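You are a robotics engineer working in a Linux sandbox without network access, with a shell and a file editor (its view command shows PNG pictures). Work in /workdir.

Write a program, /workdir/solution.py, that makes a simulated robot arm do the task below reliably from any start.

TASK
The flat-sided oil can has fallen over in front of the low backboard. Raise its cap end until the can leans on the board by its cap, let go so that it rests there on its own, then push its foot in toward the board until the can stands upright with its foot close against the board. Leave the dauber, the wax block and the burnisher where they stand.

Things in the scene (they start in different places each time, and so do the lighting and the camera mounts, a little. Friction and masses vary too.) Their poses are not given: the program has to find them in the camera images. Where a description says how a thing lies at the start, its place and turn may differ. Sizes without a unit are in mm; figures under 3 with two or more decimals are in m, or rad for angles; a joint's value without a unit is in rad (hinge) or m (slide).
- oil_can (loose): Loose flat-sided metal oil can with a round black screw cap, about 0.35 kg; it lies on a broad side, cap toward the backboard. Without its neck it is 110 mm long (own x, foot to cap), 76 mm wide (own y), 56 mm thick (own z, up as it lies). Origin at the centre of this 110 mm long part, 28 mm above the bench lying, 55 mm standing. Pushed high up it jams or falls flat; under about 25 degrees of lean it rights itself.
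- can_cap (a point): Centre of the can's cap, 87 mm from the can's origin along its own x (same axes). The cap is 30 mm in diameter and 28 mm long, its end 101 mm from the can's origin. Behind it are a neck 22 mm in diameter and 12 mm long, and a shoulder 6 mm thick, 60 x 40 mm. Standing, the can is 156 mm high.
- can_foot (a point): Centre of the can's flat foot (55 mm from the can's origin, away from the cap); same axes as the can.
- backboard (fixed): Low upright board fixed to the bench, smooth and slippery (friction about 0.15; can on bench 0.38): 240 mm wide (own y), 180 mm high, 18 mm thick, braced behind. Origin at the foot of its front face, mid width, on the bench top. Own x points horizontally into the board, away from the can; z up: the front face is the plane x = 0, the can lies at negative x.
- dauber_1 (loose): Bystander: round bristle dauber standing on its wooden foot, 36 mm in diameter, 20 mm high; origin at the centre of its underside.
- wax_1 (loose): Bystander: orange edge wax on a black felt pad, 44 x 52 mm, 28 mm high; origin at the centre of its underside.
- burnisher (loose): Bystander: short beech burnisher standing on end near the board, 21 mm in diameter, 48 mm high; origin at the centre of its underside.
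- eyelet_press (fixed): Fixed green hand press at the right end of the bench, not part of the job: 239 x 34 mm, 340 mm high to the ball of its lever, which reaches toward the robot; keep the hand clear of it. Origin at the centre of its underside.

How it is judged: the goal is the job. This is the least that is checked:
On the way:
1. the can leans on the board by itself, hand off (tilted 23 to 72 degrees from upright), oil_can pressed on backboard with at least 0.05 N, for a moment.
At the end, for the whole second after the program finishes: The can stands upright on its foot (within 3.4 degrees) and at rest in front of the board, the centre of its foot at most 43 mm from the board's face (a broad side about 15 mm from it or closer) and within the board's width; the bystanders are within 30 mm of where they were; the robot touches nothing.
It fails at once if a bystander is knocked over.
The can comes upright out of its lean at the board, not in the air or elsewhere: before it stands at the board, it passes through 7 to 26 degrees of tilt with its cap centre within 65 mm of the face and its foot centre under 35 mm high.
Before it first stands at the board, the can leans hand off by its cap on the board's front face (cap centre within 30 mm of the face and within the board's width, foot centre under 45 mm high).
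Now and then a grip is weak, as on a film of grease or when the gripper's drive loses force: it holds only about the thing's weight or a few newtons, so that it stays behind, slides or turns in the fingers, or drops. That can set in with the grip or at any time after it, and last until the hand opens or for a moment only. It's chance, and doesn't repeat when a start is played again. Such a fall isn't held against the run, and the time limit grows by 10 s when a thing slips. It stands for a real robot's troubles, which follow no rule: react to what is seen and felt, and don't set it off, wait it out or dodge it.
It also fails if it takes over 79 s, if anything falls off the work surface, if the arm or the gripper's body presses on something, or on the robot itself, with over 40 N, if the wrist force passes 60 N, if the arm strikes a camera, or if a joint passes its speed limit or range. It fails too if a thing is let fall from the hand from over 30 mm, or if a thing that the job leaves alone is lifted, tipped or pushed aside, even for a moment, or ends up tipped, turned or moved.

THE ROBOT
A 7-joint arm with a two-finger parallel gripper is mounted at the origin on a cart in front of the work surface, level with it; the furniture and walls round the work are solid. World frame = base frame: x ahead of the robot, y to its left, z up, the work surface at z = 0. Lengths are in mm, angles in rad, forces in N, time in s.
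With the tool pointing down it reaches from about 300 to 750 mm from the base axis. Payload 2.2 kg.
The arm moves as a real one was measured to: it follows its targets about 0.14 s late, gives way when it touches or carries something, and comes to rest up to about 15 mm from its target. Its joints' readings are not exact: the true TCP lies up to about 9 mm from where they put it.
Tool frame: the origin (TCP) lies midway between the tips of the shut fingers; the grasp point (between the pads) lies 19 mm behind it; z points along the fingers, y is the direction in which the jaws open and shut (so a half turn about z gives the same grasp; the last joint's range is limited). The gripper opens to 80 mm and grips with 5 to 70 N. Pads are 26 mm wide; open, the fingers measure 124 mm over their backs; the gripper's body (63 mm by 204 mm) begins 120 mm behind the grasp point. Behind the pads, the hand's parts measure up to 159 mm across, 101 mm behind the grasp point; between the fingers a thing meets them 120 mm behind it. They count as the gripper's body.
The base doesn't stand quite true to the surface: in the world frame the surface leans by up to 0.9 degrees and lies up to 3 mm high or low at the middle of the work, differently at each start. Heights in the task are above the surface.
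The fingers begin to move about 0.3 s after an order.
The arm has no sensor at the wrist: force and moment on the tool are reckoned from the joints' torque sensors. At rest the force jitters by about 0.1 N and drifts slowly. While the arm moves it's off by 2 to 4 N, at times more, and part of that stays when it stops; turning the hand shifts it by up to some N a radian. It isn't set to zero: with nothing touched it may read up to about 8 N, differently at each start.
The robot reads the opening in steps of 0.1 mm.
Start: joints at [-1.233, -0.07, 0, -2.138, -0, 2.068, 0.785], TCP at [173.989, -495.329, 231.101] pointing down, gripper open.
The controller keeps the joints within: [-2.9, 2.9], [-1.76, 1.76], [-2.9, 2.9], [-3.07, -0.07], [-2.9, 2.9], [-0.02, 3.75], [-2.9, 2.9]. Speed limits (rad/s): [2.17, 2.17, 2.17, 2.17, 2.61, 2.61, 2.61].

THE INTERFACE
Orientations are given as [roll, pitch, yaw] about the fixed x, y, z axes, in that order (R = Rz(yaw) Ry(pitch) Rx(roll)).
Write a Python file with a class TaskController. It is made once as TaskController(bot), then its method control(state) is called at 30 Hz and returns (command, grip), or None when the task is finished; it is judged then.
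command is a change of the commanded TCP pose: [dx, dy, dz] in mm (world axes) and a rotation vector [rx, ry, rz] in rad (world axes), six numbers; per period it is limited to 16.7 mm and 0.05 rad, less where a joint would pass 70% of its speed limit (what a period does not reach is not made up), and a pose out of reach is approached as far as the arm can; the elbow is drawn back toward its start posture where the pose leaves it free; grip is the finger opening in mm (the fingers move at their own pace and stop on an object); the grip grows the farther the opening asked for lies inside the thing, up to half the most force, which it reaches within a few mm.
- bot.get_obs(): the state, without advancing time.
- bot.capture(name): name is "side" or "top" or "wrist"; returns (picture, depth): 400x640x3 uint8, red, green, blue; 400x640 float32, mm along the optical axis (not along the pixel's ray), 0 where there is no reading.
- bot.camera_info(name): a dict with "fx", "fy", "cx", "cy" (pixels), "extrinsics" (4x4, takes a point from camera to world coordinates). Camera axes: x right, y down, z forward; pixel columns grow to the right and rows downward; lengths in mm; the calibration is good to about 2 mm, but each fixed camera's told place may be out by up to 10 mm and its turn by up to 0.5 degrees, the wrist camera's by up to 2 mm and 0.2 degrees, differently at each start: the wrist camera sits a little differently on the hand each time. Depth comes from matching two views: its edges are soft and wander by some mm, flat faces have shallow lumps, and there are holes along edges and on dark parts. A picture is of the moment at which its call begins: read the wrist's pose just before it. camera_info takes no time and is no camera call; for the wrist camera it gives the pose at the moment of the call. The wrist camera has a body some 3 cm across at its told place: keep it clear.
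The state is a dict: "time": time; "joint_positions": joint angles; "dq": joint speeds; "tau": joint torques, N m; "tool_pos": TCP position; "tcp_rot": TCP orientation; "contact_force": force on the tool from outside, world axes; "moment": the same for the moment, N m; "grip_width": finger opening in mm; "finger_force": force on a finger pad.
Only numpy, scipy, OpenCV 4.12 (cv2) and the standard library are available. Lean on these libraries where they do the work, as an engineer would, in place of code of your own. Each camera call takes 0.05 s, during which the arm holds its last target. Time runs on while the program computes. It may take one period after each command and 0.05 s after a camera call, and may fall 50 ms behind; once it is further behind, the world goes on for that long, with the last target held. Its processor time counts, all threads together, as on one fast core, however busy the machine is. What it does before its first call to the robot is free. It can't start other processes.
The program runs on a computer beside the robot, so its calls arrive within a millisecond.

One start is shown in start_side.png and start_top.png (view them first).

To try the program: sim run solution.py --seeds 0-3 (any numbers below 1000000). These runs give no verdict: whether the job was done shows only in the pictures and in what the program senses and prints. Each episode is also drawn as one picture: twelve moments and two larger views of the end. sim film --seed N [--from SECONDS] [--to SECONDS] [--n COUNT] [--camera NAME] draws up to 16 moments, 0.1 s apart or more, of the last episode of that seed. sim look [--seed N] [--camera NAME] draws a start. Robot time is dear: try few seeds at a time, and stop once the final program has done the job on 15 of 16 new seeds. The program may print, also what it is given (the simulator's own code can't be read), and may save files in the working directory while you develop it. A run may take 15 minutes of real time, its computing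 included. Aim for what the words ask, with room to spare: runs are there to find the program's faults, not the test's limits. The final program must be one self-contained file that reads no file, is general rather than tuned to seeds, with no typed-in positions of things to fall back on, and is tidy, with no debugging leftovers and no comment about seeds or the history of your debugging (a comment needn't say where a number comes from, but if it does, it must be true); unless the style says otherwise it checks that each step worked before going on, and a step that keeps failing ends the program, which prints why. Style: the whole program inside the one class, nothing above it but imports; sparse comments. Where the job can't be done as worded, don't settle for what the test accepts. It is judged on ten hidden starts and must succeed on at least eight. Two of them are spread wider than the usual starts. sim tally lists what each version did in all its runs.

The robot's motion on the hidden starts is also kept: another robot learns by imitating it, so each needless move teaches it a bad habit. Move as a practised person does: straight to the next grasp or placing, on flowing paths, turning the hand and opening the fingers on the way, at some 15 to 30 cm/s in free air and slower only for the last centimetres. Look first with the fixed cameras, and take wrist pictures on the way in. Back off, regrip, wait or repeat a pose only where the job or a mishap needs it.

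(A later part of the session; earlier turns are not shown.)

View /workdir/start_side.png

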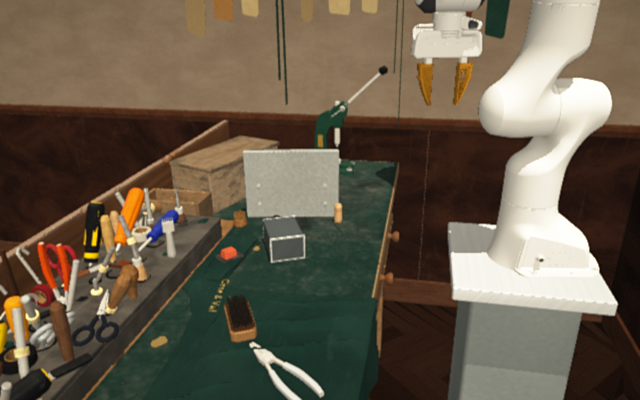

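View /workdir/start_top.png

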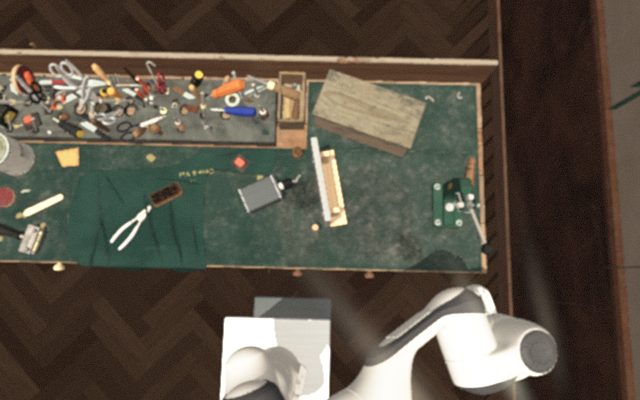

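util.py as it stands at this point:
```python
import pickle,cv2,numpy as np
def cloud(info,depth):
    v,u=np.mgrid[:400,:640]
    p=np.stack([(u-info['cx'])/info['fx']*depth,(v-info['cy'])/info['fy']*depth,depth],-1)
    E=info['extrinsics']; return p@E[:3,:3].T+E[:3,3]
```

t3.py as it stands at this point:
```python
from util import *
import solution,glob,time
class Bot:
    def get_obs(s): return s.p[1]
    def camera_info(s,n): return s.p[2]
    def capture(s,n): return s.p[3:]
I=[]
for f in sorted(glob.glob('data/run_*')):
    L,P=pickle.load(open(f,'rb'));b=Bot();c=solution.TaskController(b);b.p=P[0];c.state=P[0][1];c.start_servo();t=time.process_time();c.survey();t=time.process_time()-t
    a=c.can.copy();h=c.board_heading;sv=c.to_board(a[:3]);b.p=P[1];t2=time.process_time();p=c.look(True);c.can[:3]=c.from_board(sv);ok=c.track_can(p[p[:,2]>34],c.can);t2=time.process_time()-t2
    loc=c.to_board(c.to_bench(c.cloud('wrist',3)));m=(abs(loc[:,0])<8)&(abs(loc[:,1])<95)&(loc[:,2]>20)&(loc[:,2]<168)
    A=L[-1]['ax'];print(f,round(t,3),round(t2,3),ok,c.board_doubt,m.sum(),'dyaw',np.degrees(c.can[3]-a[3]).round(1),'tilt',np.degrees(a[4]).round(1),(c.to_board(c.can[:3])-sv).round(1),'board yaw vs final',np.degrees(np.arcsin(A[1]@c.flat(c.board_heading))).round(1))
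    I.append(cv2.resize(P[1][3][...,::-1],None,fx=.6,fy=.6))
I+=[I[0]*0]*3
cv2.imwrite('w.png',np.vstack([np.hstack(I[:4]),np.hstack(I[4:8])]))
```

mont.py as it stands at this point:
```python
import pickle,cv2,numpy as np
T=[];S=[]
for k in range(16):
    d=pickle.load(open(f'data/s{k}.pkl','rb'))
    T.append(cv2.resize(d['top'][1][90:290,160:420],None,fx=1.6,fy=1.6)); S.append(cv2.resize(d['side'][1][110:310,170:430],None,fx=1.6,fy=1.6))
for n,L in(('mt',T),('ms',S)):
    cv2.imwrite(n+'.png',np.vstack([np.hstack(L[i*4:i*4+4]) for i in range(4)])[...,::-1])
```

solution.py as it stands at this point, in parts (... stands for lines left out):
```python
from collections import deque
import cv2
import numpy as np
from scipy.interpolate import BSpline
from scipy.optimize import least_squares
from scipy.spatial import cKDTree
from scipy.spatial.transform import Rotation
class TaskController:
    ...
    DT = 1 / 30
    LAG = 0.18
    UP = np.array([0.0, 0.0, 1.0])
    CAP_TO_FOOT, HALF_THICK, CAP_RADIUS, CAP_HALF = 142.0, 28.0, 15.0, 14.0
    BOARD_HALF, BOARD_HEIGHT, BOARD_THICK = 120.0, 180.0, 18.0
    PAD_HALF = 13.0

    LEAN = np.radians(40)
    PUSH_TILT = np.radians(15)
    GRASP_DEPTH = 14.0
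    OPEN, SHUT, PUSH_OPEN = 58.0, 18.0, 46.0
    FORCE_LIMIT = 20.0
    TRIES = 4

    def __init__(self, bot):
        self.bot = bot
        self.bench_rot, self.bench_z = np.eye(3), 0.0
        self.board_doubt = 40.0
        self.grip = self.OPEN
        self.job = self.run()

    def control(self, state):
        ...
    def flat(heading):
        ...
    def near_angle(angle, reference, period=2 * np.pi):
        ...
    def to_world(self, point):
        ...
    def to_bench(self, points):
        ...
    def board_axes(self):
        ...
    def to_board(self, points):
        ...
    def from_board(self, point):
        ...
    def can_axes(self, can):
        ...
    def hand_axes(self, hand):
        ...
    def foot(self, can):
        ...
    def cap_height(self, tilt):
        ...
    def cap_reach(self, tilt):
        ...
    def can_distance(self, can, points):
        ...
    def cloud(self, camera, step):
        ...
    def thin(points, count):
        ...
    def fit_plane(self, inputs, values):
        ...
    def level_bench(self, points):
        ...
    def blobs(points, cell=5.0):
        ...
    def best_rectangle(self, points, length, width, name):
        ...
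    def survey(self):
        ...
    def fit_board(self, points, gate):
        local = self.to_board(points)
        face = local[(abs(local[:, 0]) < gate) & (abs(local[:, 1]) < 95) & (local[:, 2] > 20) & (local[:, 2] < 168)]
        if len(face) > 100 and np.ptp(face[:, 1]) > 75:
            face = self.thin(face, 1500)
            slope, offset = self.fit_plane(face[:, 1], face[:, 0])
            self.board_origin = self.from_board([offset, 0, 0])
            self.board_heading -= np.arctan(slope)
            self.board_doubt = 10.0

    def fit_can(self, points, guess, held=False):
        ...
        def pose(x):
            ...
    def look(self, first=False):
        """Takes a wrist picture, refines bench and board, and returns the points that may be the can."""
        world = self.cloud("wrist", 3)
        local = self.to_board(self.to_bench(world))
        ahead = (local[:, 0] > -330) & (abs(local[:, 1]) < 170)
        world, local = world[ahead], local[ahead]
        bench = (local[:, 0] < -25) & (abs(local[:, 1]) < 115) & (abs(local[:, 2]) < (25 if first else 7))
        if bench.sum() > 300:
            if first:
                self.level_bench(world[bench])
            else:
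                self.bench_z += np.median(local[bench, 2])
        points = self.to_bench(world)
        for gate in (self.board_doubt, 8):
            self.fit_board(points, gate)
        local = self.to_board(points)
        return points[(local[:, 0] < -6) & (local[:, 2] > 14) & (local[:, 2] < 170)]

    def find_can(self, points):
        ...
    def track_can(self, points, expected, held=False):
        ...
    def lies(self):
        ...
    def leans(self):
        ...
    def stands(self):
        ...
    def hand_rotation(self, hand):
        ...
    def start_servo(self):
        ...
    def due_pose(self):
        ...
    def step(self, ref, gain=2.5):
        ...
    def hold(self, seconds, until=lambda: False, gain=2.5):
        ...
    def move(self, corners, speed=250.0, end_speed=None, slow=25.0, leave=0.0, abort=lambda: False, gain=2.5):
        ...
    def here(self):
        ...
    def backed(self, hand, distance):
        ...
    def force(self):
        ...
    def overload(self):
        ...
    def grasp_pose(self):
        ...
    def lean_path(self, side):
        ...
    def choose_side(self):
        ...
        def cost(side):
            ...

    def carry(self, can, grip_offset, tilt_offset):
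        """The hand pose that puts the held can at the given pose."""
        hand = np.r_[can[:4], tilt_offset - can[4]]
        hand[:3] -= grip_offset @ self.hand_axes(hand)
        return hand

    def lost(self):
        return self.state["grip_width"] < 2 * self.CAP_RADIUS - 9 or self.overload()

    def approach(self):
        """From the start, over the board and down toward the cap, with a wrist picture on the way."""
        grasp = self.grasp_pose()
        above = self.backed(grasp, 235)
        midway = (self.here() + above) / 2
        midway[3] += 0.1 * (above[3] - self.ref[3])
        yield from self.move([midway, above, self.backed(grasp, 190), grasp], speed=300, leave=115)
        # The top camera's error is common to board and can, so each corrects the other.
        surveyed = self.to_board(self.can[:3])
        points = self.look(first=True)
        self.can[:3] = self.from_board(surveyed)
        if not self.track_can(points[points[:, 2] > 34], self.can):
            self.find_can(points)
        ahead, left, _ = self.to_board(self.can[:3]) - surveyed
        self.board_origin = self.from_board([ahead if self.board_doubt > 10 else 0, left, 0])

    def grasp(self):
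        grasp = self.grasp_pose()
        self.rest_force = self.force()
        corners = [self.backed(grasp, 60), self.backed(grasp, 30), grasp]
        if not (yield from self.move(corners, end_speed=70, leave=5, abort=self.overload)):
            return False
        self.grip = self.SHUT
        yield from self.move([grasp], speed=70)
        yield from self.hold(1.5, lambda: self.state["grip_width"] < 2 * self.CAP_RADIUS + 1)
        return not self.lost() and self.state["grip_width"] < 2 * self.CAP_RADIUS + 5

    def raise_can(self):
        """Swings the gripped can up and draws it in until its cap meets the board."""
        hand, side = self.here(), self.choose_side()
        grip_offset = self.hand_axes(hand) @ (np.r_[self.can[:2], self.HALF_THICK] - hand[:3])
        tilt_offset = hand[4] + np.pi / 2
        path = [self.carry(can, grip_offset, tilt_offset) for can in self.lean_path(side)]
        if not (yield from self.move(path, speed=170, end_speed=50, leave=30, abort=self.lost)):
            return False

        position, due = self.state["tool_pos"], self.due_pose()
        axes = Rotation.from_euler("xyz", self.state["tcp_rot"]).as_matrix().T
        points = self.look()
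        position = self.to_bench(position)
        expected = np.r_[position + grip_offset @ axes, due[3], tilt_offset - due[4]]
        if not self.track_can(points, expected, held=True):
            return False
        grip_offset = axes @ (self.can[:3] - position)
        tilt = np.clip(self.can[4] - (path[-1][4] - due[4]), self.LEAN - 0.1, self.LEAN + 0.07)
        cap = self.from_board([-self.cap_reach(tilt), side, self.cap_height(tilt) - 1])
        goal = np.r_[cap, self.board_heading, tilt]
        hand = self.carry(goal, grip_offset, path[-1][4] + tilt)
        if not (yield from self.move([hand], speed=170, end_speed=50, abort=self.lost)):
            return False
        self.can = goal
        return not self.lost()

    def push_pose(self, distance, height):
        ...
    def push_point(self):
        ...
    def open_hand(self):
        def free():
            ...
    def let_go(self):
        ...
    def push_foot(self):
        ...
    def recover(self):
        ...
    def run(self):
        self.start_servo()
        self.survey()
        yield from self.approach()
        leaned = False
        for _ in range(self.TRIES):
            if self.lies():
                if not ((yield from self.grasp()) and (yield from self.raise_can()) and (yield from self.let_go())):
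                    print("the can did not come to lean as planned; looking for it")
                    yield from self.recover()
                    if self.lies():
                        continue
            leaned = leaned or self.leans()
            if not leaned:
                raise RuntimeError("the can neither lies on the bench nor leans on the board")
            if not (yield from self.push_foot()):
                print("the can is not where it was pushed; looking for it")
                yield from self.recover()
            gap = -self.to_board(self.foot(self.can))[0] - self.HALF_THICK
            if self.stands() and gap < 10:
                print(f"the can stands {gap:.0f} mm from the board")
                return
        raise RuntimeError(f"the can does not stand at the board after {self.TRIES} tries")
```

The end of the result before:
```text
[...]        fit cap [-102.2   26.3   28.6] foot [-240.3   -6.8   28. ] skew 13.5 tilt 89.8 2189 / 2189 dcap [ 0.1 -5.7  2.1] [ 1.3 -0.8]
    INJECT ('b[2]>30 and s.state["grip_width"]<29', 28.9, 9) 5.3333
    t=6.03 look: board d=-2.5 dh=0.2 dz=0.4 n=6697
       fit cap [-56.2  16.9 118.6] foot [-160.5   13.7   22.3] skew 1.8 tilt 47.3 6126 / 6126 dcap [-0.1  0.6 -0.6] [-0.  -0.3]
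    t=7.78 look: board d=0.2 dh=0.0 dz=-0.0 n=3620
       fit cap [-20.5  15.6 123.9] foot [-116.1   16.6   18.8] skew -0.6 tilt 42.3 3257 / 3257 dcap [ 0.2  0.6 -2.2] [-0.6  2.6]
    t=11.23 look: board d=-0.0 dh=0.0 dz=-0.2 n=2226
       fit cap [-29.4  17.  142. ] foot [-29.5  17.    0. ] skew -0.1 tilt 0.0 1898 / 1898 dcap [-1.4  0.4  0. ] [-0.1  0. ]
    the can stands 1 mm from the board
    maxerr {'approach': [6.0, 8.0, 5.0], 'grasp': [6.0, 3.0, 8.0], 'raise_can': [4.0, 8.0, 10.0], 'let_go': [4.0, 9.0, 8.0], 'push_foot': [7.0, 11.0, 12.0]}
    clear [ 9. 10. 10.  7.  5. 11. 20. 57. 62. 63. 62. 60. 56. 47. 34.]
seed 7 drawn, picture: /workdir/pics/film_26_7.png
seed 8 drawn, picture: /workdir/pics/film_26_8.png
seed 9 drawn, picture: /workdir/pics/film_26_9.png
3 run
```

```bash
cd /workdir; python3 - <<'E'
import pickle,glob,numpy as np
np.set_printoptions(linewidth=220,suppress=True)
for f in sorted(glob.glob('data/run_*')):
    L,_=pickle.load(open(f,'rb'));o={};prev=None
    for l in L:
        k=l['ph'].split('/')[0]
        if k!=prev and k in('grasp','push_foot'): base=l['contact_force']
        prev=k
        if k in('grasp','raise_can','push_foot'): o[k]=max(o.get(k,0),round(np.linalg.norm(l['contact_force']-base)))
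    Q=np.array([l['joint_positions'] for l in L]);print(f,o,Q.min(0).round(1),Q.max(0).round(1))
L,_=pickle.load(open('data/run_557_163.pkl','rb'))
t=np.array([l['time'] for l in L]);P=np.array([l['tool_pos'] for l in L]);v=np.linalg.norm(np.gradient(P,t,axis=0),axis=1)
for k in('approach','grasp','raise_can','let_go','push_foot'): print(k,np.array([v[i] for i in range(0,len(L),3) if L[i]['ph'].startswith(k)]).round())
E
python3 - <<'E'
s=open('/workdir/solution.py').read()
def rep(a,b):
    global s
    assert a in s,a
    s=s.replace(a,b)
rep("FORCE_LIMIT = 20.0","FORCE_LIMIT = 25.0")
rep("self.board_doubt = 40.0","self.board_seen_close = False")
rep("self.board_doubt = 10.0","self.board_seen_close = True")
rep("(self.board_doubt, 8)","(10 if self.board_seen_close else 40, 8)")
rep("[ahead if self.board_doubt > 10 else 0, left, 0]","[0 if self.board_seen_close else ahead, left, 0]")
rep('''    def lost(self):
        return self.state["grip_width"] < 2 * self.CAP_RADIUS - 9 or self.overload()
''','''    def holding(self):
        return -9 < self.state["grip_width"] - 2 * self.CAP_RADIUS < 5

    def mishap(self):
        return self.overload() or not self.holding()
''')
rep('''return not self.lost() and self.state["grip_width"] < 2 * self.CAP_RADIUS + 5''','return self.holding()')
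rep('''leave=30, abort=self.lost)):
            return False
''','''leave=30, abort=self.mishap)):
            if self.holding():
                yield from self.move([start], speed=100)
            return False
''')
rep('''        hand, side = self.here(), self.choose_side()
        grip_offset = self.hand_axes(hand) @ (np.r_[self.can[:2], self.HALF_THICK] - hand[:3])
        tilt_offset = hand[4] + np.pi / 2
''','''        start, side = self.here(), self.choose_side()
        grip_offset = self.hand_axes(start) @ (np.r_[self.can[:2], self.HALF_THICK] - start[:3])
        tilt_offset = start[4] + np.pi / 2
''')
rep('''        position, due = self.state''','''        # The can may have slid or turned in the fingers, so the last stretch is aimed by sight.
        position, due = self.state''')
rep('''        expected = np.r_[position + grip_offset @ axes, due[3], tilt_offset - due[4]]
        if not self.track_can(points, expected, held=True):
            return False
''','''        self.can = np.r_[position + grip_offset @ axes, due[3], tilt_offset - due[4]]
        self.track_can(points, self.can, held=True)
''')
rep("[-self.cap_reach(tilt), side,","[1.5 - self.cap_reach(tilt), side,")
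rep('''        if not (yield from self.move([hand], speed=170, end_speed=50, abort=self.lost)):
            return False
        self.can = goal
        return not self.lost()
''','''        yield from self.move([hand], speed=170, end_speed=50, abort=self.mishap)
        self.can = goal
        return self.holding()
''')
rep('''            leaned = leaned or self.leans()
            if not leaned:
''','''            if self.leans():
                leaned = True
                print(f"the can leans on the board at {np.degrees(self.can[4]):.0f} degrees")
            elif not leaned:
''')
rep('''                yield from self.recover()
            gap''','''                yield from self.recover()
            gap''')
rep('''{gap:.0f} mm from the board")''','''{max(gap, 0):.0f} mm from the board")''')
open('/workdir/solution.py','w').write(s)
E
sed -n '/---------- the job/,$p' solution.py; awk 'length>120' solution.py
```

```text
data/run_448_131.pkl {'grasp': 4, 'raise_can': 9, 'push_foot': 9} [-1.2 -0.5 -0.2 -2.6 -1.1  1.7 -0.5] [ 0.5  0.3  0.4 -2.1  0.   2.6  0.8]
data/run_486_45.pkl {'grasp': 4, 'raise_can': 8, 'push_foot': 8} [-1.2 -0.4 -0.2 -2.4 -0.8  1.7 -0.4] [ 0.6  0.5  0.4 -1.9  0.   2.5  0.8]
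data/run_493_111.pkl {'grasp': 4, 'raise_can': 6, 'push_foot': 6} [-1.2 -0.4 -0.2 -2.4 -0.9  1.7 -0.3] [ 0.4  0.4  0.4 -2.1  0.   2.5  0.8]
data/run_495_182.pkl {'grasp': 5, 'raise_can': 6, 'push_foot': 6} [-1.2 -0.4 -0.2 -2.5 -1.3  2.  -0.6] [ 0.3  0.2  0.4 -2.1  0.   2.7  0.8]
data/run_510_249.pkl {'grasp': 5, 'raise_can': 5, 'push_foot': 7} [-1.2 -0.2 -0.2 -2.4 -1.3  2.  -0.9] [ 0.3  0.3  0.3 -2.1  0.   2.6  0.8]
data/run_514_83.pkl {'grasp': 5, 'raise_can': 6, 'push_foot': 4} [-1.2 -0.4 -0.3 -2.4 -0.9  1.7 -0.6] [ 0.7  0.5  0.4 -1.9  0.   2.5  0.8]
data/run_516_127.pkl {'grasp': 5, 'raise_can': 5, 'push_foot': 5} [-1.2 -0.3 -0.3 -2.4 -0.9  1.8 -0.4] [ 0.5  0.5  0.4 -2.   0.   2.5  0.8]
data/run_516_78.pkl {'grasp': 4, 'raise_can': 9, 'push_foot': 7} [-1.2 -0.5 -0.2 -2.5 -1.2  1.8 -0.7] [ 0.7  0.4  0.4 -2.1  0.   2.7  0.8]
data/run_547_46.pkl {'grasp': 5, 'raise_can': 10, 'push_foot': 7} [-1.2 -0.5 -0.2 -2.5 -1.3  2.  -0.7] [ 0.5  0.3  0.4 -2.1  0.   2.6  0.8]
data/run_557_163.pkl {'grasp': 4, 'raise_can': 6, 'push_foot': 6} [-1.2 -0.3 -0.2 -2.4 -1.3  2.  -1. ] [ 0.4  0.3  0.3 -2.1  0.   2.7  0.8]
approach [  0.   2.  23.  64. 115. 167. 202. 214. 208. 199. 197. 197. 198. 204. 205. 205. 207. 210. 214. 217. 220. 223. 225. 226. 228. 236. 248. 255. 257. 254. 244. 256. 299.]
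grasp [281. 225. 167. 114. 100. 104. 102.  87.  65.  42.  23.  15.   9.   4.]
raise_can [  2.   0.  16.  45.  82. 124. 154. 148. 134. 120. 132. 126.  99.  59.  65.  47.  40.  47.  45.]
let_go [ 30.  12.   4.  15.   9.  17.  52. 113. 209. 261. 242.]
push_foot [144. 247. 193. 163. 140. 135. 160. 167. 142.  87.  63.  74.  46.  48.  81. 107. 106.  86.  68.  61.  59.  43.  38.  21.   7.   2.   4.  37.  96. 175. 228. 206. 138.  73.]
    # ---------- the job ----------

    def grasp_pose(self):
        """On the cap from above, tilted back as far as the hand's body needs to clear the board."""
        heading, skew = self.can[3], self.can[3] - self.board_heading
        room = -self.to_board(self.can[:3])[0]
        for tilt in np.radians(np.arange(12, 25, 2)):
            if room - (32 * np.cos(tilt) - 125 * np.sin(tilt)) * np.cos(skew) - 102 * abs(np.sin(skew)) > 22:
                break
        finger_reach = self.GRASP_DEPTH * np.sin(tilt) + self.PAD_HALF * np.cos(tilt) + 32 * abs(np.sin(skew))
        setback = np.clip(finger_reach + 4 - room, 1, 5)
        centre = np.r_[self.can[:2], self.HALF_THICK] - setback * self.flat(heading)
        return self.backed(np.r_[centre, heading, tilt], -self.GRASP_DEPTH)

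    def lean_path(self, side):
        """Can poses from lying to leaning on the board at the given place, the foot on the bench throughout."""
        goal = self.from_board([-self.cap_reach(self.LEAN), side, 0])
        poses = []
        for share in np.linspace(0, 1, 9)[1:]:
            turned = np.sin(share * np.pi / 2)
            tilt = np.pi / 2 + turned * (self.LEAN - np.pi / 2)
            place = self.can[:2] + share ** 1.3 * (goal[:2] - self.can[:2])
            heading = self.can[3] + turned * (self.board_heading - self.can[3])
            poses.append(np.r_[place, self.cap_height(tilt), heading, tilt])
        return poses

    def choose_side(self):
        """The place along the board that the can reaches with the least sideways drag, clear of the bystanders."""
        natural = self.to_board((self.can[:3] + self.foot(self.can)) / 2)[1]
        tree = cKDTree(np.r_[self.obstacles, [[0, 1000]]])

        def cost(side):
            axis = np.array([point for can in self.lean_path(side) for point in (can[:3], self.foot(can))])
            return abs(side - natural) + 5 * max(0, 80 - tree.query(self.to_board(axis)[:, :2])[0].min())

        return min(np.arange(-45, 46, 5), key=cost)

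    def carry(self, can, grip_offset, tilt_offset):
        """The hand pose that puts the held can at the given pose."""
        hand = np.r_[can[:4], tilt_offset - can[4]]
        hand[:3] -= grip_offset @ self.hand_axes(hand)
        return hand

    def holding(self):
        return -9 < self.state["grip_width"] - 2 * self.CAP_RADIUS < 5

    def mishap(self):
        return self.overload() or not self.holding()

    def approach(self):
        """From the start, over the board and down toward the cap, with a wrist picture on the way."""
        grasp = self.grasp_pose()
        above = self.backed(grasp, 235)
        midway = (self.here() + above) / 2
        midway[3] += 0.1 * (above[3] - self.ref[3])
        yield from self.move([midway, above, self.backed(grasp, 190), grasp], speed=300, leave=115)
        # The top camera's error is common to board and can, so each corrects the other.
        surveyed = self.to_board(self.can[:3])
        points = self.look(first=True)
        self.can[:3] = self.from_board(surveyed)
        if not self.track_can(points[points[:, 2] > 34], self.can):
            self.find_can(points)
        ahead, left, _ = self.to_board(self.can[:3]) - surveyed
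        self.board_origin = self.from_board([0 if self.board_seen_close else ahead, left, 0])

    def grasp(self):
        grasp = self.grasp_pose()
        self.rest_force = self.force()
        corners = [self.backed(grasp, 60), self.backed(grasp, 30), grasp]
        if not (yield from self.move(corners, end_speed=70, leave=5, abort=self.overload)):
            return False
        self.grip = self.SHUT
        yield from self.move([grasp], speed=70)
        yield from self.hold(1.5, lambda: self.state["grip_width"] < 2 * self.CAP_RADIUS + 1)
        return self.holding()

    def raise_can(self):
        """Swings the gripped can up and draws it in until its cap meets the board."""
        start, side = self.here(), self.choose_side()
        grip_offset = self.hand_axes(start) @ (np.r_[self.can[:2], self.HALF_THICK] - start[:3])
        tilt_offset = start[4] + np.pi / 2
        path = [self.carry(can, grip_offset, tilt_offset) for can in self.lean_path(side)]
        if not (yield from self.move(path, speed=170, end_speed=50, leave=30, abort=self.mishap)):
            if self.holding():
                yield from self.move([start], speed=100)
            return False

        # The can may have slid or turned in the fingers, so the last stretch is aimed by sight.
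        position, due = self.state["tool_pos"], self.due_pose()
        axes = Rotation.from_euler("xyz", self.state["tcp_rot"]).as_matrix().T
        points = self.look()
        position = self.to_bench(position)
        self.can = np.r_[position + grip_offset @ axes, due[3], tilt_offset - due[4]]
        self.track_can(points, self.can, held=True)
        grip_offset = axes @ (self.can[:3] - position)
        tilt = np.clip(self.can[4] - (path[-1][4] - due[4]), self.LEAN - 0.1, self.LEAN + 0.07)
        cap = self.from_board([1.5 - self.cap_reach(tilt), side, self.cap_height(tilt) - 1])
        goal = np.r_[cap, self.board_heading, tilt]
        hand = self.carry(goal, grip_offset, path[-1][4] + tilt)
        yield from self.move([hand], speed=170, end_speed=50, abort=self.mishap)
        self.can = goal
        return self.holding()

    def push_pose(self, distance, height):
        """The fingertips' leading edge at a distance from the board and a height, in line with the can's foot."""
        edge = self.from_board([-distance, self.to_board(self.foot(self.can))[1], height])
        hand = np.r_[edge, self.board_heading, self.PUSH_TILT]
        hand[:3] += self.PAD_HALF * self.hand_axes(hand)[0]
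        return hand

    def push_point(self):
        """Distance from the board and height of a point on the can's back, just above the foot."""
        axes = self.can_axes(self.can)
        point = self.to_board(self.foot(self.can) + self.HALF_THICK * axes[2] + 8 * axes[0])
        return -point[0], np.clip(point[2], 17, 44)

    def open_hand(self):
        def free():
            return self.state["grip_width"] > 2 * self.CAP_RADIUS + 5

        self.grip = self.OPEN
        yield from self.hold(1.5, free, gain=0)
        return free()

    def let_go(self):
        """Opens, draws back over the can toward its foot and sees on the way whether it stays leaning."""
        if not (yield from self.open_hand()):
            return False
        hand, (distance, height) = self.here(), self.push_point()
        out = np.r_[self.UP - 0.85 * self.flat(self.board_heading), 0, 0]
        over = self.push_pose(distance + 5, height + 115)
        over[4] = 0.5 * hand[4] + 0.5 * self.PUSH_TILT
        behind = self.push_pose(distance + 25, height)
        yield from self.move([hand + 20 * out, hand + 45 * out, over, behind], leave=150)
        return self.track_can(self.look(), self.can) and self.leans()

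    def push_foot(self):
        """Comes down behind the foot and pushes it in, sinking with it as the can comes upright."""
        distance, height = self.push_point()
        stop = 2 * self.HALF_THICK + 1
        corners = [self.push_pose(distance + 28, height + 70), self.push_pose(distance + 25, height + 5),
                   self.push_pose(distance + 12, height), self.push_pose(distance, height)]
        corners[0][4] += 0.3 * (self.ref[4] - self.PUSH_TILT)
        self.grip, self.rest_force = self.PUSH_OPEN, self.force()
        if not (yield from self.move(corners, end_speed=70, slow=15, leave=3, abort=self.overload)):
            return False
        self.rest_force = self.force()
        yield from self.move([self.push_pose(stop, 17)], speed=75, end_speed=40, slow=12, abort=self.overload)
        yield from self.hold(0.2, self.overload, gain=0)
        hand = self.here()
        away = -self.flat(self.board_heading)
        yield from self.move([hand + np.r_[25 * away, 0, 0], hand + np.r_[45 * away + 75 * self.UP, 0, 0.15]], speed=200)
        cap = self.from_board([-self.HALF_THICK, self.to_board(hand[:3])[1], self.CAP_TO_FOOT])
        return self.track_can(self.look(), np.r_[cap, self.board_heading, 0.0])

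    def recover(self):
        """Opens, rises to where the wrist camera sees the whole can, and finds it again."""
        if not (yield from self.open_hand()):
            raise RuntimeError("the fingers do not open")
        hand = self.here()
        x, y, _ = self.to_board(self.can[:3])
        view = np.r_[self.from_board([min(x, -30) - 60, y, 185]), hand[3], np.radians(12)]
        yield from self.move([self.backed(hand, 50) + [0, 0, 10, 0, 0], view])
        yield from self.hold(self.LAG)
        self.find_can(self.look())

    def run(self):
        self.start_servo()
        self.survey()
        yield from self.approach()
        leaned = False
        for _ in range(self.TRIES):
            if self.lies():
                if not ((yield from self.grasp()) and (yield from self.raise_can()) and (yield from self.let_go())):
                    print("the can did not come to lean as planned; looking for it")
                    yield from self.recover()
                    if self.lies():
                        continue
            if self.leans():
                leaned = True
                print(f"the can leans on the board at {np.degrees(self.can[4]):.0f} degrees")
            elif not leaned:
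                raise RuntimeError("the can neither lies on the bench nor leans on the board")
            if not (yield from self.push_foot()):
                print("the can is not where it was pushed; looking for it")
                yield from self.recover()
            gap = -self.to_board(self.foot(self.can))[0] - self.HALF_THICK
            if self.stands() and gap < 10:
                print(f"the can stands {max(gap, 0):.0f} mm from the board")
                return
        raise RuntimeError(f"the can does not stand at the board after {self.TRIES} tries")
        yield from self.move([hand + np.r_[25 * away, 0, 0], hand + np.r_[45 * away + 75 * self.UP, 0, 0.15]], speed=200)
```

```bash
cd /workdir; python3 - <<'E'
s=open('solution.py').read()
a='''        away = -self.flat(self.board_heading)
        yield from self.move([hand + np.r_[25 * away, 0, 0], hand + np.r_[45 * away + 75 * self.UP, 0, 0.15]], speed=200)
'''
assert a in s
s=s.replace(a,'''        away = np.r_[-self.flat(self.board_heading), 0, 0]
        yield from self.move([hand + 25 * away, hand + 45 * away + [0, 0, 75, 0, 0.15]], speed=200)
''')
open('solution.py','w').write(s)
from util import *
for k in range(16):
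    d=pickle.load(open(f'data/s{k}.pkl','rb'));i,_,dp=d['top'];P=cloud(i,dp);Q=P[(dp>0)&(P[...,2]>290)&(P[...,2]<360)&(P[...,0]>320)&(P[...,0]<520)&(P[...,1]>-700)];print(np.median(Q,0).round(),end=' ')
E
echo; sim run solution.py --seeds 100-107
```

```text
[ 361. -521.  330.] [ 363. -520.  331.] [ 355. -525.  331.] [ 356. -506.  328.] [ 352. -513.  331.] [ 356. -520.  320.] [ 361. -521.  340.] [ 358. -522.  326.] [ 361. -523.  337.] [ 346. -518.  330.] [ 361. -519.  325.] [ 367. -515.  331.] [ 352. -510.  328.] [ 358. -506.  332.] [ 368. -514.  336.] [ 360. -519.  327.] 
seed 100: ran (12.35 s)
  peaks (forces smoothed over 0.04 s; joint_speed as a share of its limit): {'wrist_N': 6.22, 'joint_speed': 0.38}
  printed:
    the can leans on the board at 44 degrees
    the can stands 1 mm from the board
seed 101: ran (12.65 s)
  peaks (forces smoothed over 0.04 s; joint_speed as a share of its limit): {'wrist_N': 3.82, 'joint_speed': 0.32}
  printed:
    the can leans on the board at 43 degrees
    the can stands 1 mm from the board
seed 102: ran (12.32 s)
  peaks (forces smoothed over 0.04 s; joint_speed as a share of its limit): {'wrist_N': 3.72, 'joint_speed': 0.36}
  printed:
    the can leans on the board at 43 degrees
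    the can stands 2 mm from the board
seed 103: ran (12.52 s)
  peaks (forces smoothed over 0.04 s; joint_speed as a share of its limit): {'wrist_N': 2.17, 'joint_speed': 0.59}
  printed:
    the can leans on the board at 41 degrees
    the can stands 0 mm from the board
seed 104: ran (12.28 s)
  peaks (forces smoothed over 0.04 s; joint_speed as a share of its limit): {'wrist_N': 3.11, 'joint_speed': 0.31}
  printed:
    the can leans on the board at 43 degrees
    the can stands 1 mm from the board
seed 105: ran (12.78 s)
  peaks (forces smoothed over 0.04 s; joint_speed as a share of its limit): {'wrist_N': 4.94, 'joint_speed': 0.35}
  printed:
    the can leans on the board at 47 degrees
    the can stands 3 mm from the board
seed 106: ran (12.02 s)
  peaks (forces smoothed over 0.04 s; joint_speed as a share of its limit): {'wrist_N': 2.34, 'joint_speed': 0.41}
  printed:
    the can leans on the board at 42 degrees
    the can stands 1 mm from the board
seed 107: ran (12.62 s)
  peaks (forces smoothed over 0.04 s; joint_speed as a share of its limit): {'wrist_N': 3.36, 'joint_speed': 0.62}
  printed:
    the can leans on the board at 41 degrees
    the can stands 1 mm from the board
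seed 100 drawn, picture: /workdir/pics/film_34_100.png
seed 101 drawn, picture: /workdir/pics/film_34_101.png
seed 102 drawn, picture: /workdir/pics/film_34_102.png
seed 103 drawn, picture: /workdir/pics/film_34_103.png
seed 104 drawn, picture: /workdir/pics/film_34_104.png
seed 105 drawn, picture: /workdir/pics/film_34_105.png
seed 106 drawn, picture: /workdir/pics/film_34_106.png
seed 107 drawn, picture: /workdir/pics/film_34_107.png
8 run
```

```bash
cd /workdir; sim run solution.py --seeds 108-115 | grep -v drawn; python3 - <<'E'
import cv2,glob,numpy as np
I=[]
for k in range(100,116):
    m=cv2.imread(glob.glob(f'pics/film_*_{k}.png')[0]);t=np.hstack([cv2.resize(m[60:200,40:220],(257,200)),cv2.resize(m[735:875,940:1120],(257,200)),cv2.resize(m[820:1000,780:1000],(244,200))][::2][:1]+[cv2.resize(m[820:1000,780:1000],(244,200))]) if 0 else None
    a=cv2.resize(m[675:1125,:600],(280,210));b=cv2.resize(m[810:1000,790:980],(210,210));I.append(cv2.convertScaleAbs(np.hstack([a,b]),alpha=1.6))
cv2.imwrite('end.png',np.vstack([np.hstack(I[i*4:i*4+4]) for i in range(4)]))
E
```

View /workdir/end.png

```text
seed 108: ran (12.58 s)
  peaks (forces smoothed over 0.04 s; joint_speed as a share of its limit): {'wrist_N': 2.55, 'joint_speed': 0.43}
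  printed:
    the can leans on the board at 43 degrees
    the can stands 0 mm from the board
seed 109: ran (12.32 s)
  peaks (forces smoothed over 0.04 s; joint_speed as a share of its limit): {'wrist_N': 2.82, 'joint_speed': 0.36}
  printed:
    the can leans on the board at 43 degrees
    the can stands 2 mm from the board
seed 110: ran (12.62 s)
  peaks (forces smoothed over 0.04 s; joint_speed as a share of its limit): {'wrist_N': 4.94, 'joint_speed': 0.33}
  printed:
    the can leans on the board at 43 degrees
    the can stands 1 mm from the board
seed 111: ran (12.52 s)
  peaks (forces smoothed over 0.04 s; joint_speed as a share of its limit): {'wrist_N': 4.39, 'joint_speed': 0.67}
  printed:
    the can leans on the board at 41 degrees
    the can stands 1 mm from the board
seed 112: ran (12.62 s)
  peaks (forces smoothed over 0.04 s; joint_speed as a share of its limit): {'wrist_N': 3.83, 'joint_speed': 0.37}
  printed:
    the can leans on the board at 44 degrees
    the can stands 2 mm from the board
seed 113: ran (12.52 s)
  peaks (forces smoothed over 0.04 s; joint_speed as a share of its limit): {'wrist_N': 3.35, 'joint_speed': 0.33}
  printed:
    the can leans on the board at 41 degrees
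    the can stands 3 mm from the board
seed 114: ran (12.35 s)
  peaks (forces smoothed over 0.04 s; joint_speed as a share of its limit): {'wrist_N': 3.89, 'joint_speed': 0.52}
  printed:
    the can leans on the board at 42 degrees
    the can stands 0 mm from the board
seed 115: ran (12.45 s)
  peaks (forces smoothed over 0.04 s; joint_speed as a share of its limit): {'wrist_N': 2.34, 'joint_speed': 0.42}
  printed:
    the can leans on the board at 40 degrees
    the can stands 2 mm from the board
8 run
```

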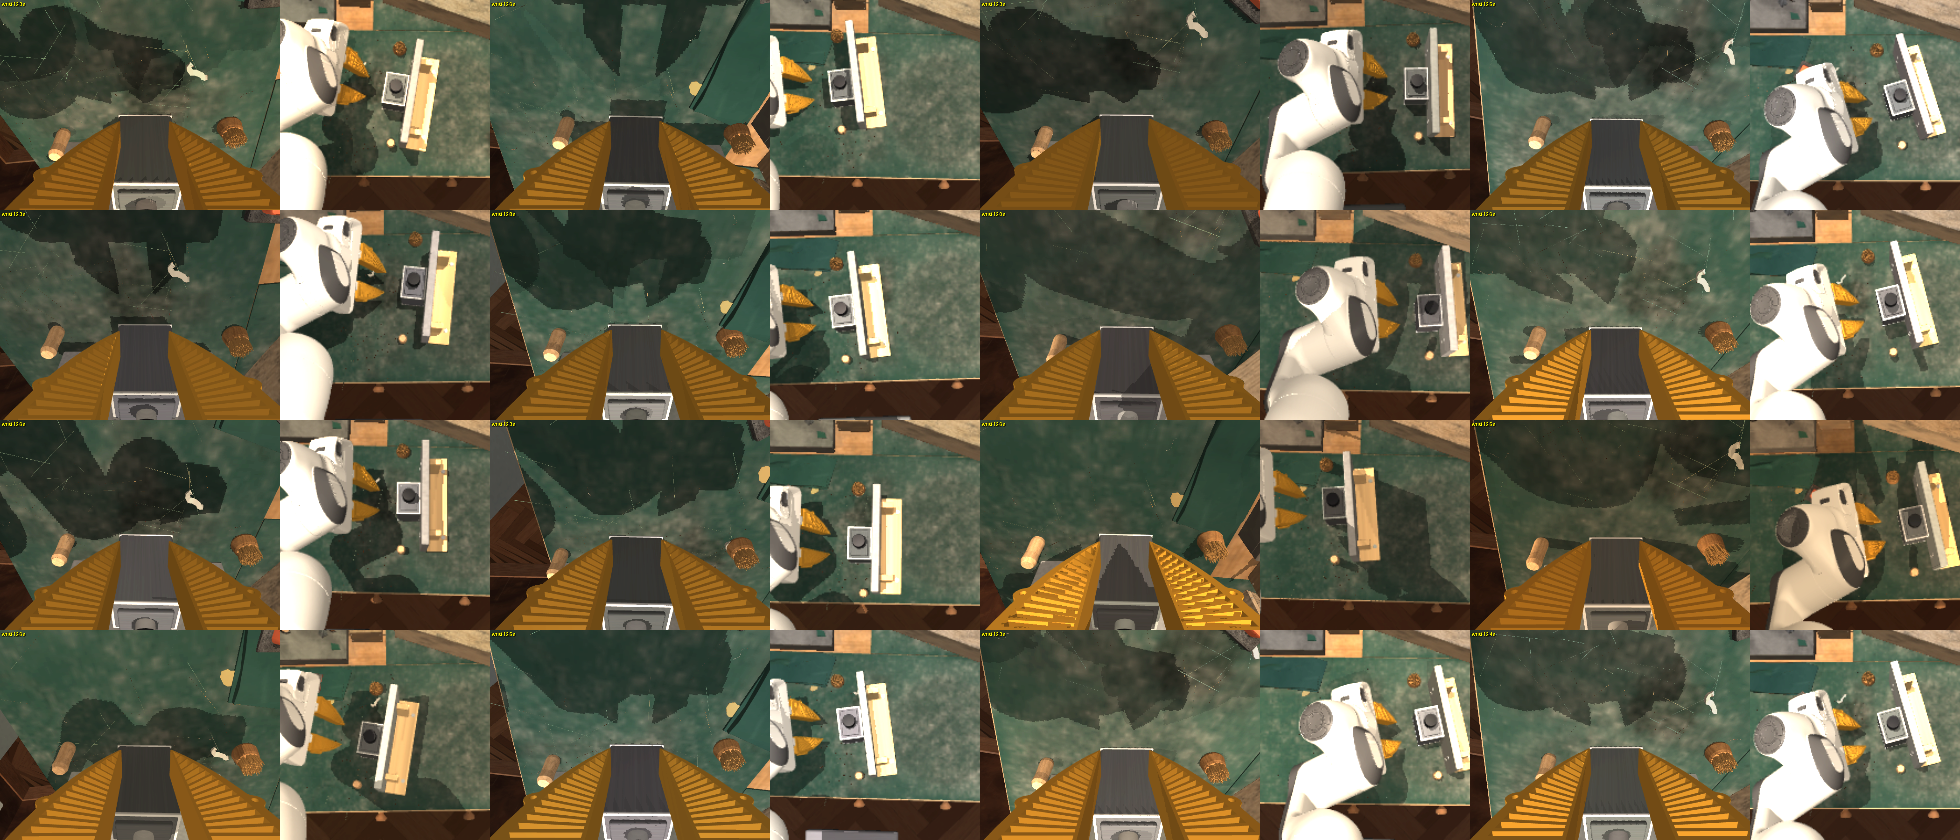

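```bash
cd /workdir; python3 - <<'E'
import cv2,glob,numpy as np
I=[]
for k in range(100,116):
    m=cv2.imread(glob.glob(f'pics/film_*_{k}.png')[0]);a=m[105:185,70:190];b=m[555:635,970:1090]
    I.append(cv2.convertScaleAbs(cv2.resize(np.hstack([a,b]),None,fx=2,fy=2,interpolation=cv2.INTER_CUBIC),alpha=1.8))
cv2.imwrite('end.png',np.vstack([np.hstack(I[i*4:i*4+4]) for i in range(4)]))
E
sim film --seed 105 --from 4.5 --to 11 --n 16; ls pics/part*; sim tally
```

View /workdir/end.png

```text
picture: /workdir/pics/part_1_105.png
pics/part_0_0.png
pics/part_1_105.png
version 1, cap.py: 16 runs, on seeds 0-15; peak wrist force 0 N, highest fall 0 mm, largest shift of a thing to be left alone 0 mm
version 2, dbg.py: 1 runs, on seeds 0; peak wrist force 2 N, highest fall 0 mm, largest shift of a thing to be left alone 0 mm
version 3, dbg.py: 3 runs, on seeds 1-3; peak wrist force 4 N, highest fall 0 mm, largest shift of a thing to be left alone 0 mm
version 4, dbg.py: 3 runs, on seeds 4-6; peak wrist force 5 N, highest fall 7 mm, largest shift of a thing to be left alone 0 mm
version 5, dbg.py: 3 runs, on seeds 7-9; peak wrist force 6 N, highest fall 7 mm, largest shift of a thing to be left alone 0 mm
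version 6, solution.py as it stands: 16 runs, on seeds 100-115; peak wrist force 6 N, highest fall 0 mm, largest shift of a thing to be left alone 0 mm
```

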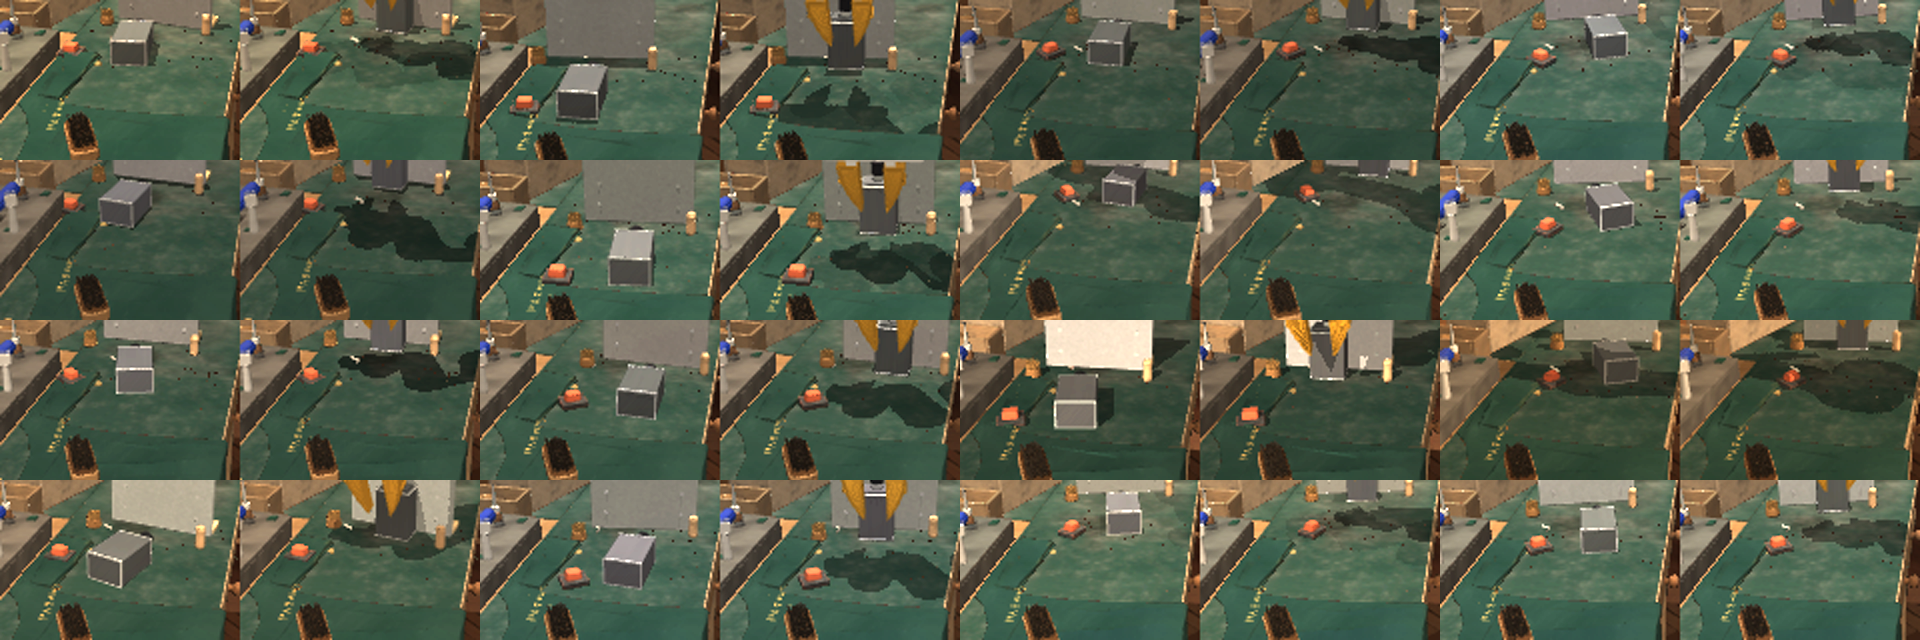

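View /workdir/pics/part_1_105.png

```bash
cd /workdir; rm -rf cap.py dbg.py mkdbg.py mont.py h.py f.py t1.py t2.py t3.py sid.py show.py util.py a.png h.png w.png mt.png ms.png end.png data __pycache__; ls; head -45 solution.py; wc -l solution.py
```

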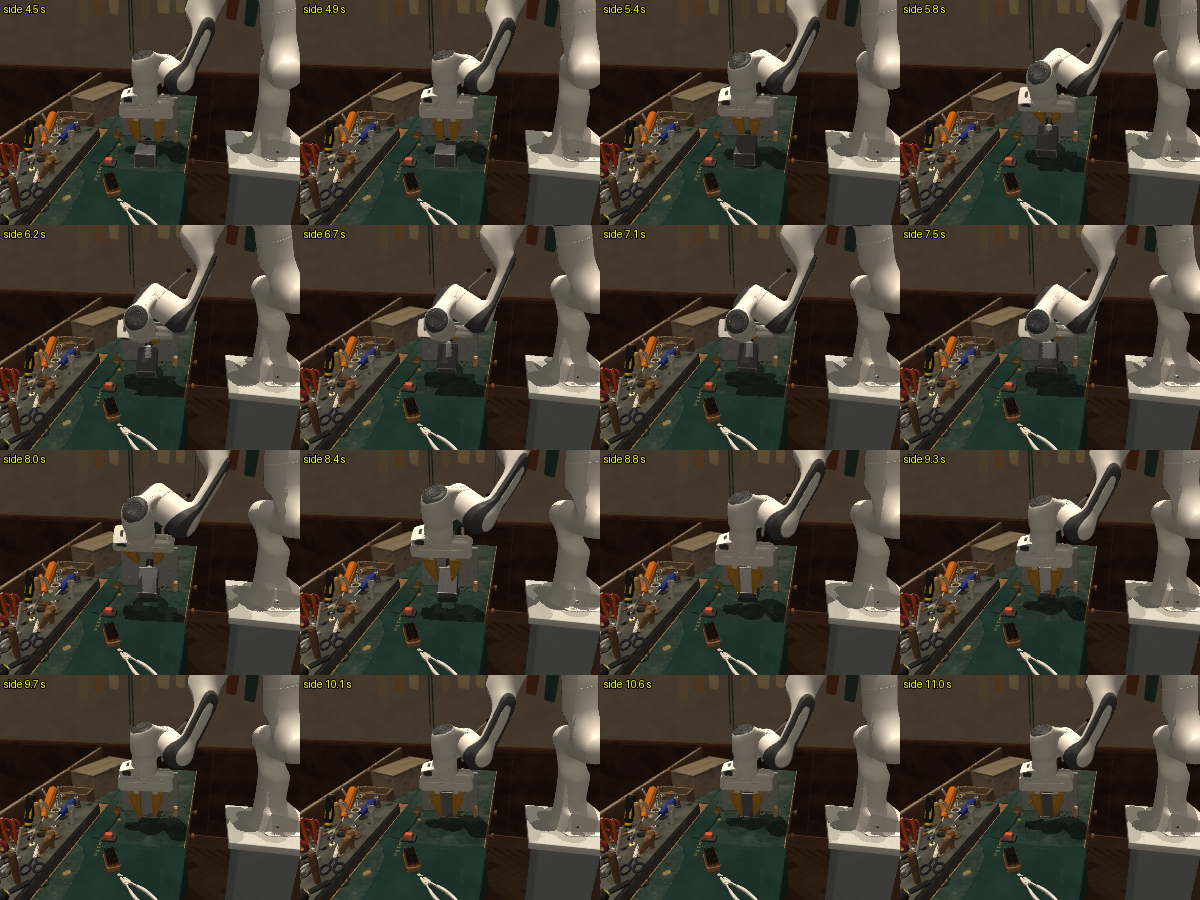

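```text
pics
solution.py
start_side.png
start_top.png
from collections import deque

import cv2
import numpy as np
from scipy.interpolate import BSpline
from scipy.optimize import least_squares
from scipy.spatial import cKDTree
from scipy.spatial.transform import Rotation


class TaskController:
    """Leans the oil can on the backboard by its cap, then pushes its foot in until it stands.

    Things are placed in the bench frame (the world frame, levelled on the bench top).
    A can pose is [cap centre x, y, z, heading, tilt from upright].
    A hand pose is [TCP x, y, z, heading, tilt of the fingers from straight down toward the heading].
    """

    DT = 1 / 30
    LAG = 0.18
    UP = np.array([0.0, 0.0, 1.0])

    CAP_TO_FOOT, HALF_THICK, CAP_RADIUS, CAP_HALF = 142.0, 28.0, 15.0, 14.0
    BOARD_HALF, BOARD_HEIGHT, BOARD_THICK = 120.0, 180.0, 18.0
    PAD_HALF = 13.0

    LEAN = np.radians(40)
    PUSH_TILT = np.radians(15)
    GRASP_DEPTH = 14.0
    OPEN, SHUT, PUSH_OPEN = 58.0, 18.0, 46.0
    FORCE_LIMIT = 25.0
    TRIES = 4

    def __init__(self, bot):
        self.bot = bot
        self.bench_rot, self.bench_z = np.eye(3), 0.0
        self.board_seen_close = False
        self.grip = self.OPEN
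        self.job = self.run()

    def control(self, state):
        self.state = state
        try:
            return next(self.job, None)
        except RuntimeError as error:
530 solution.py
```

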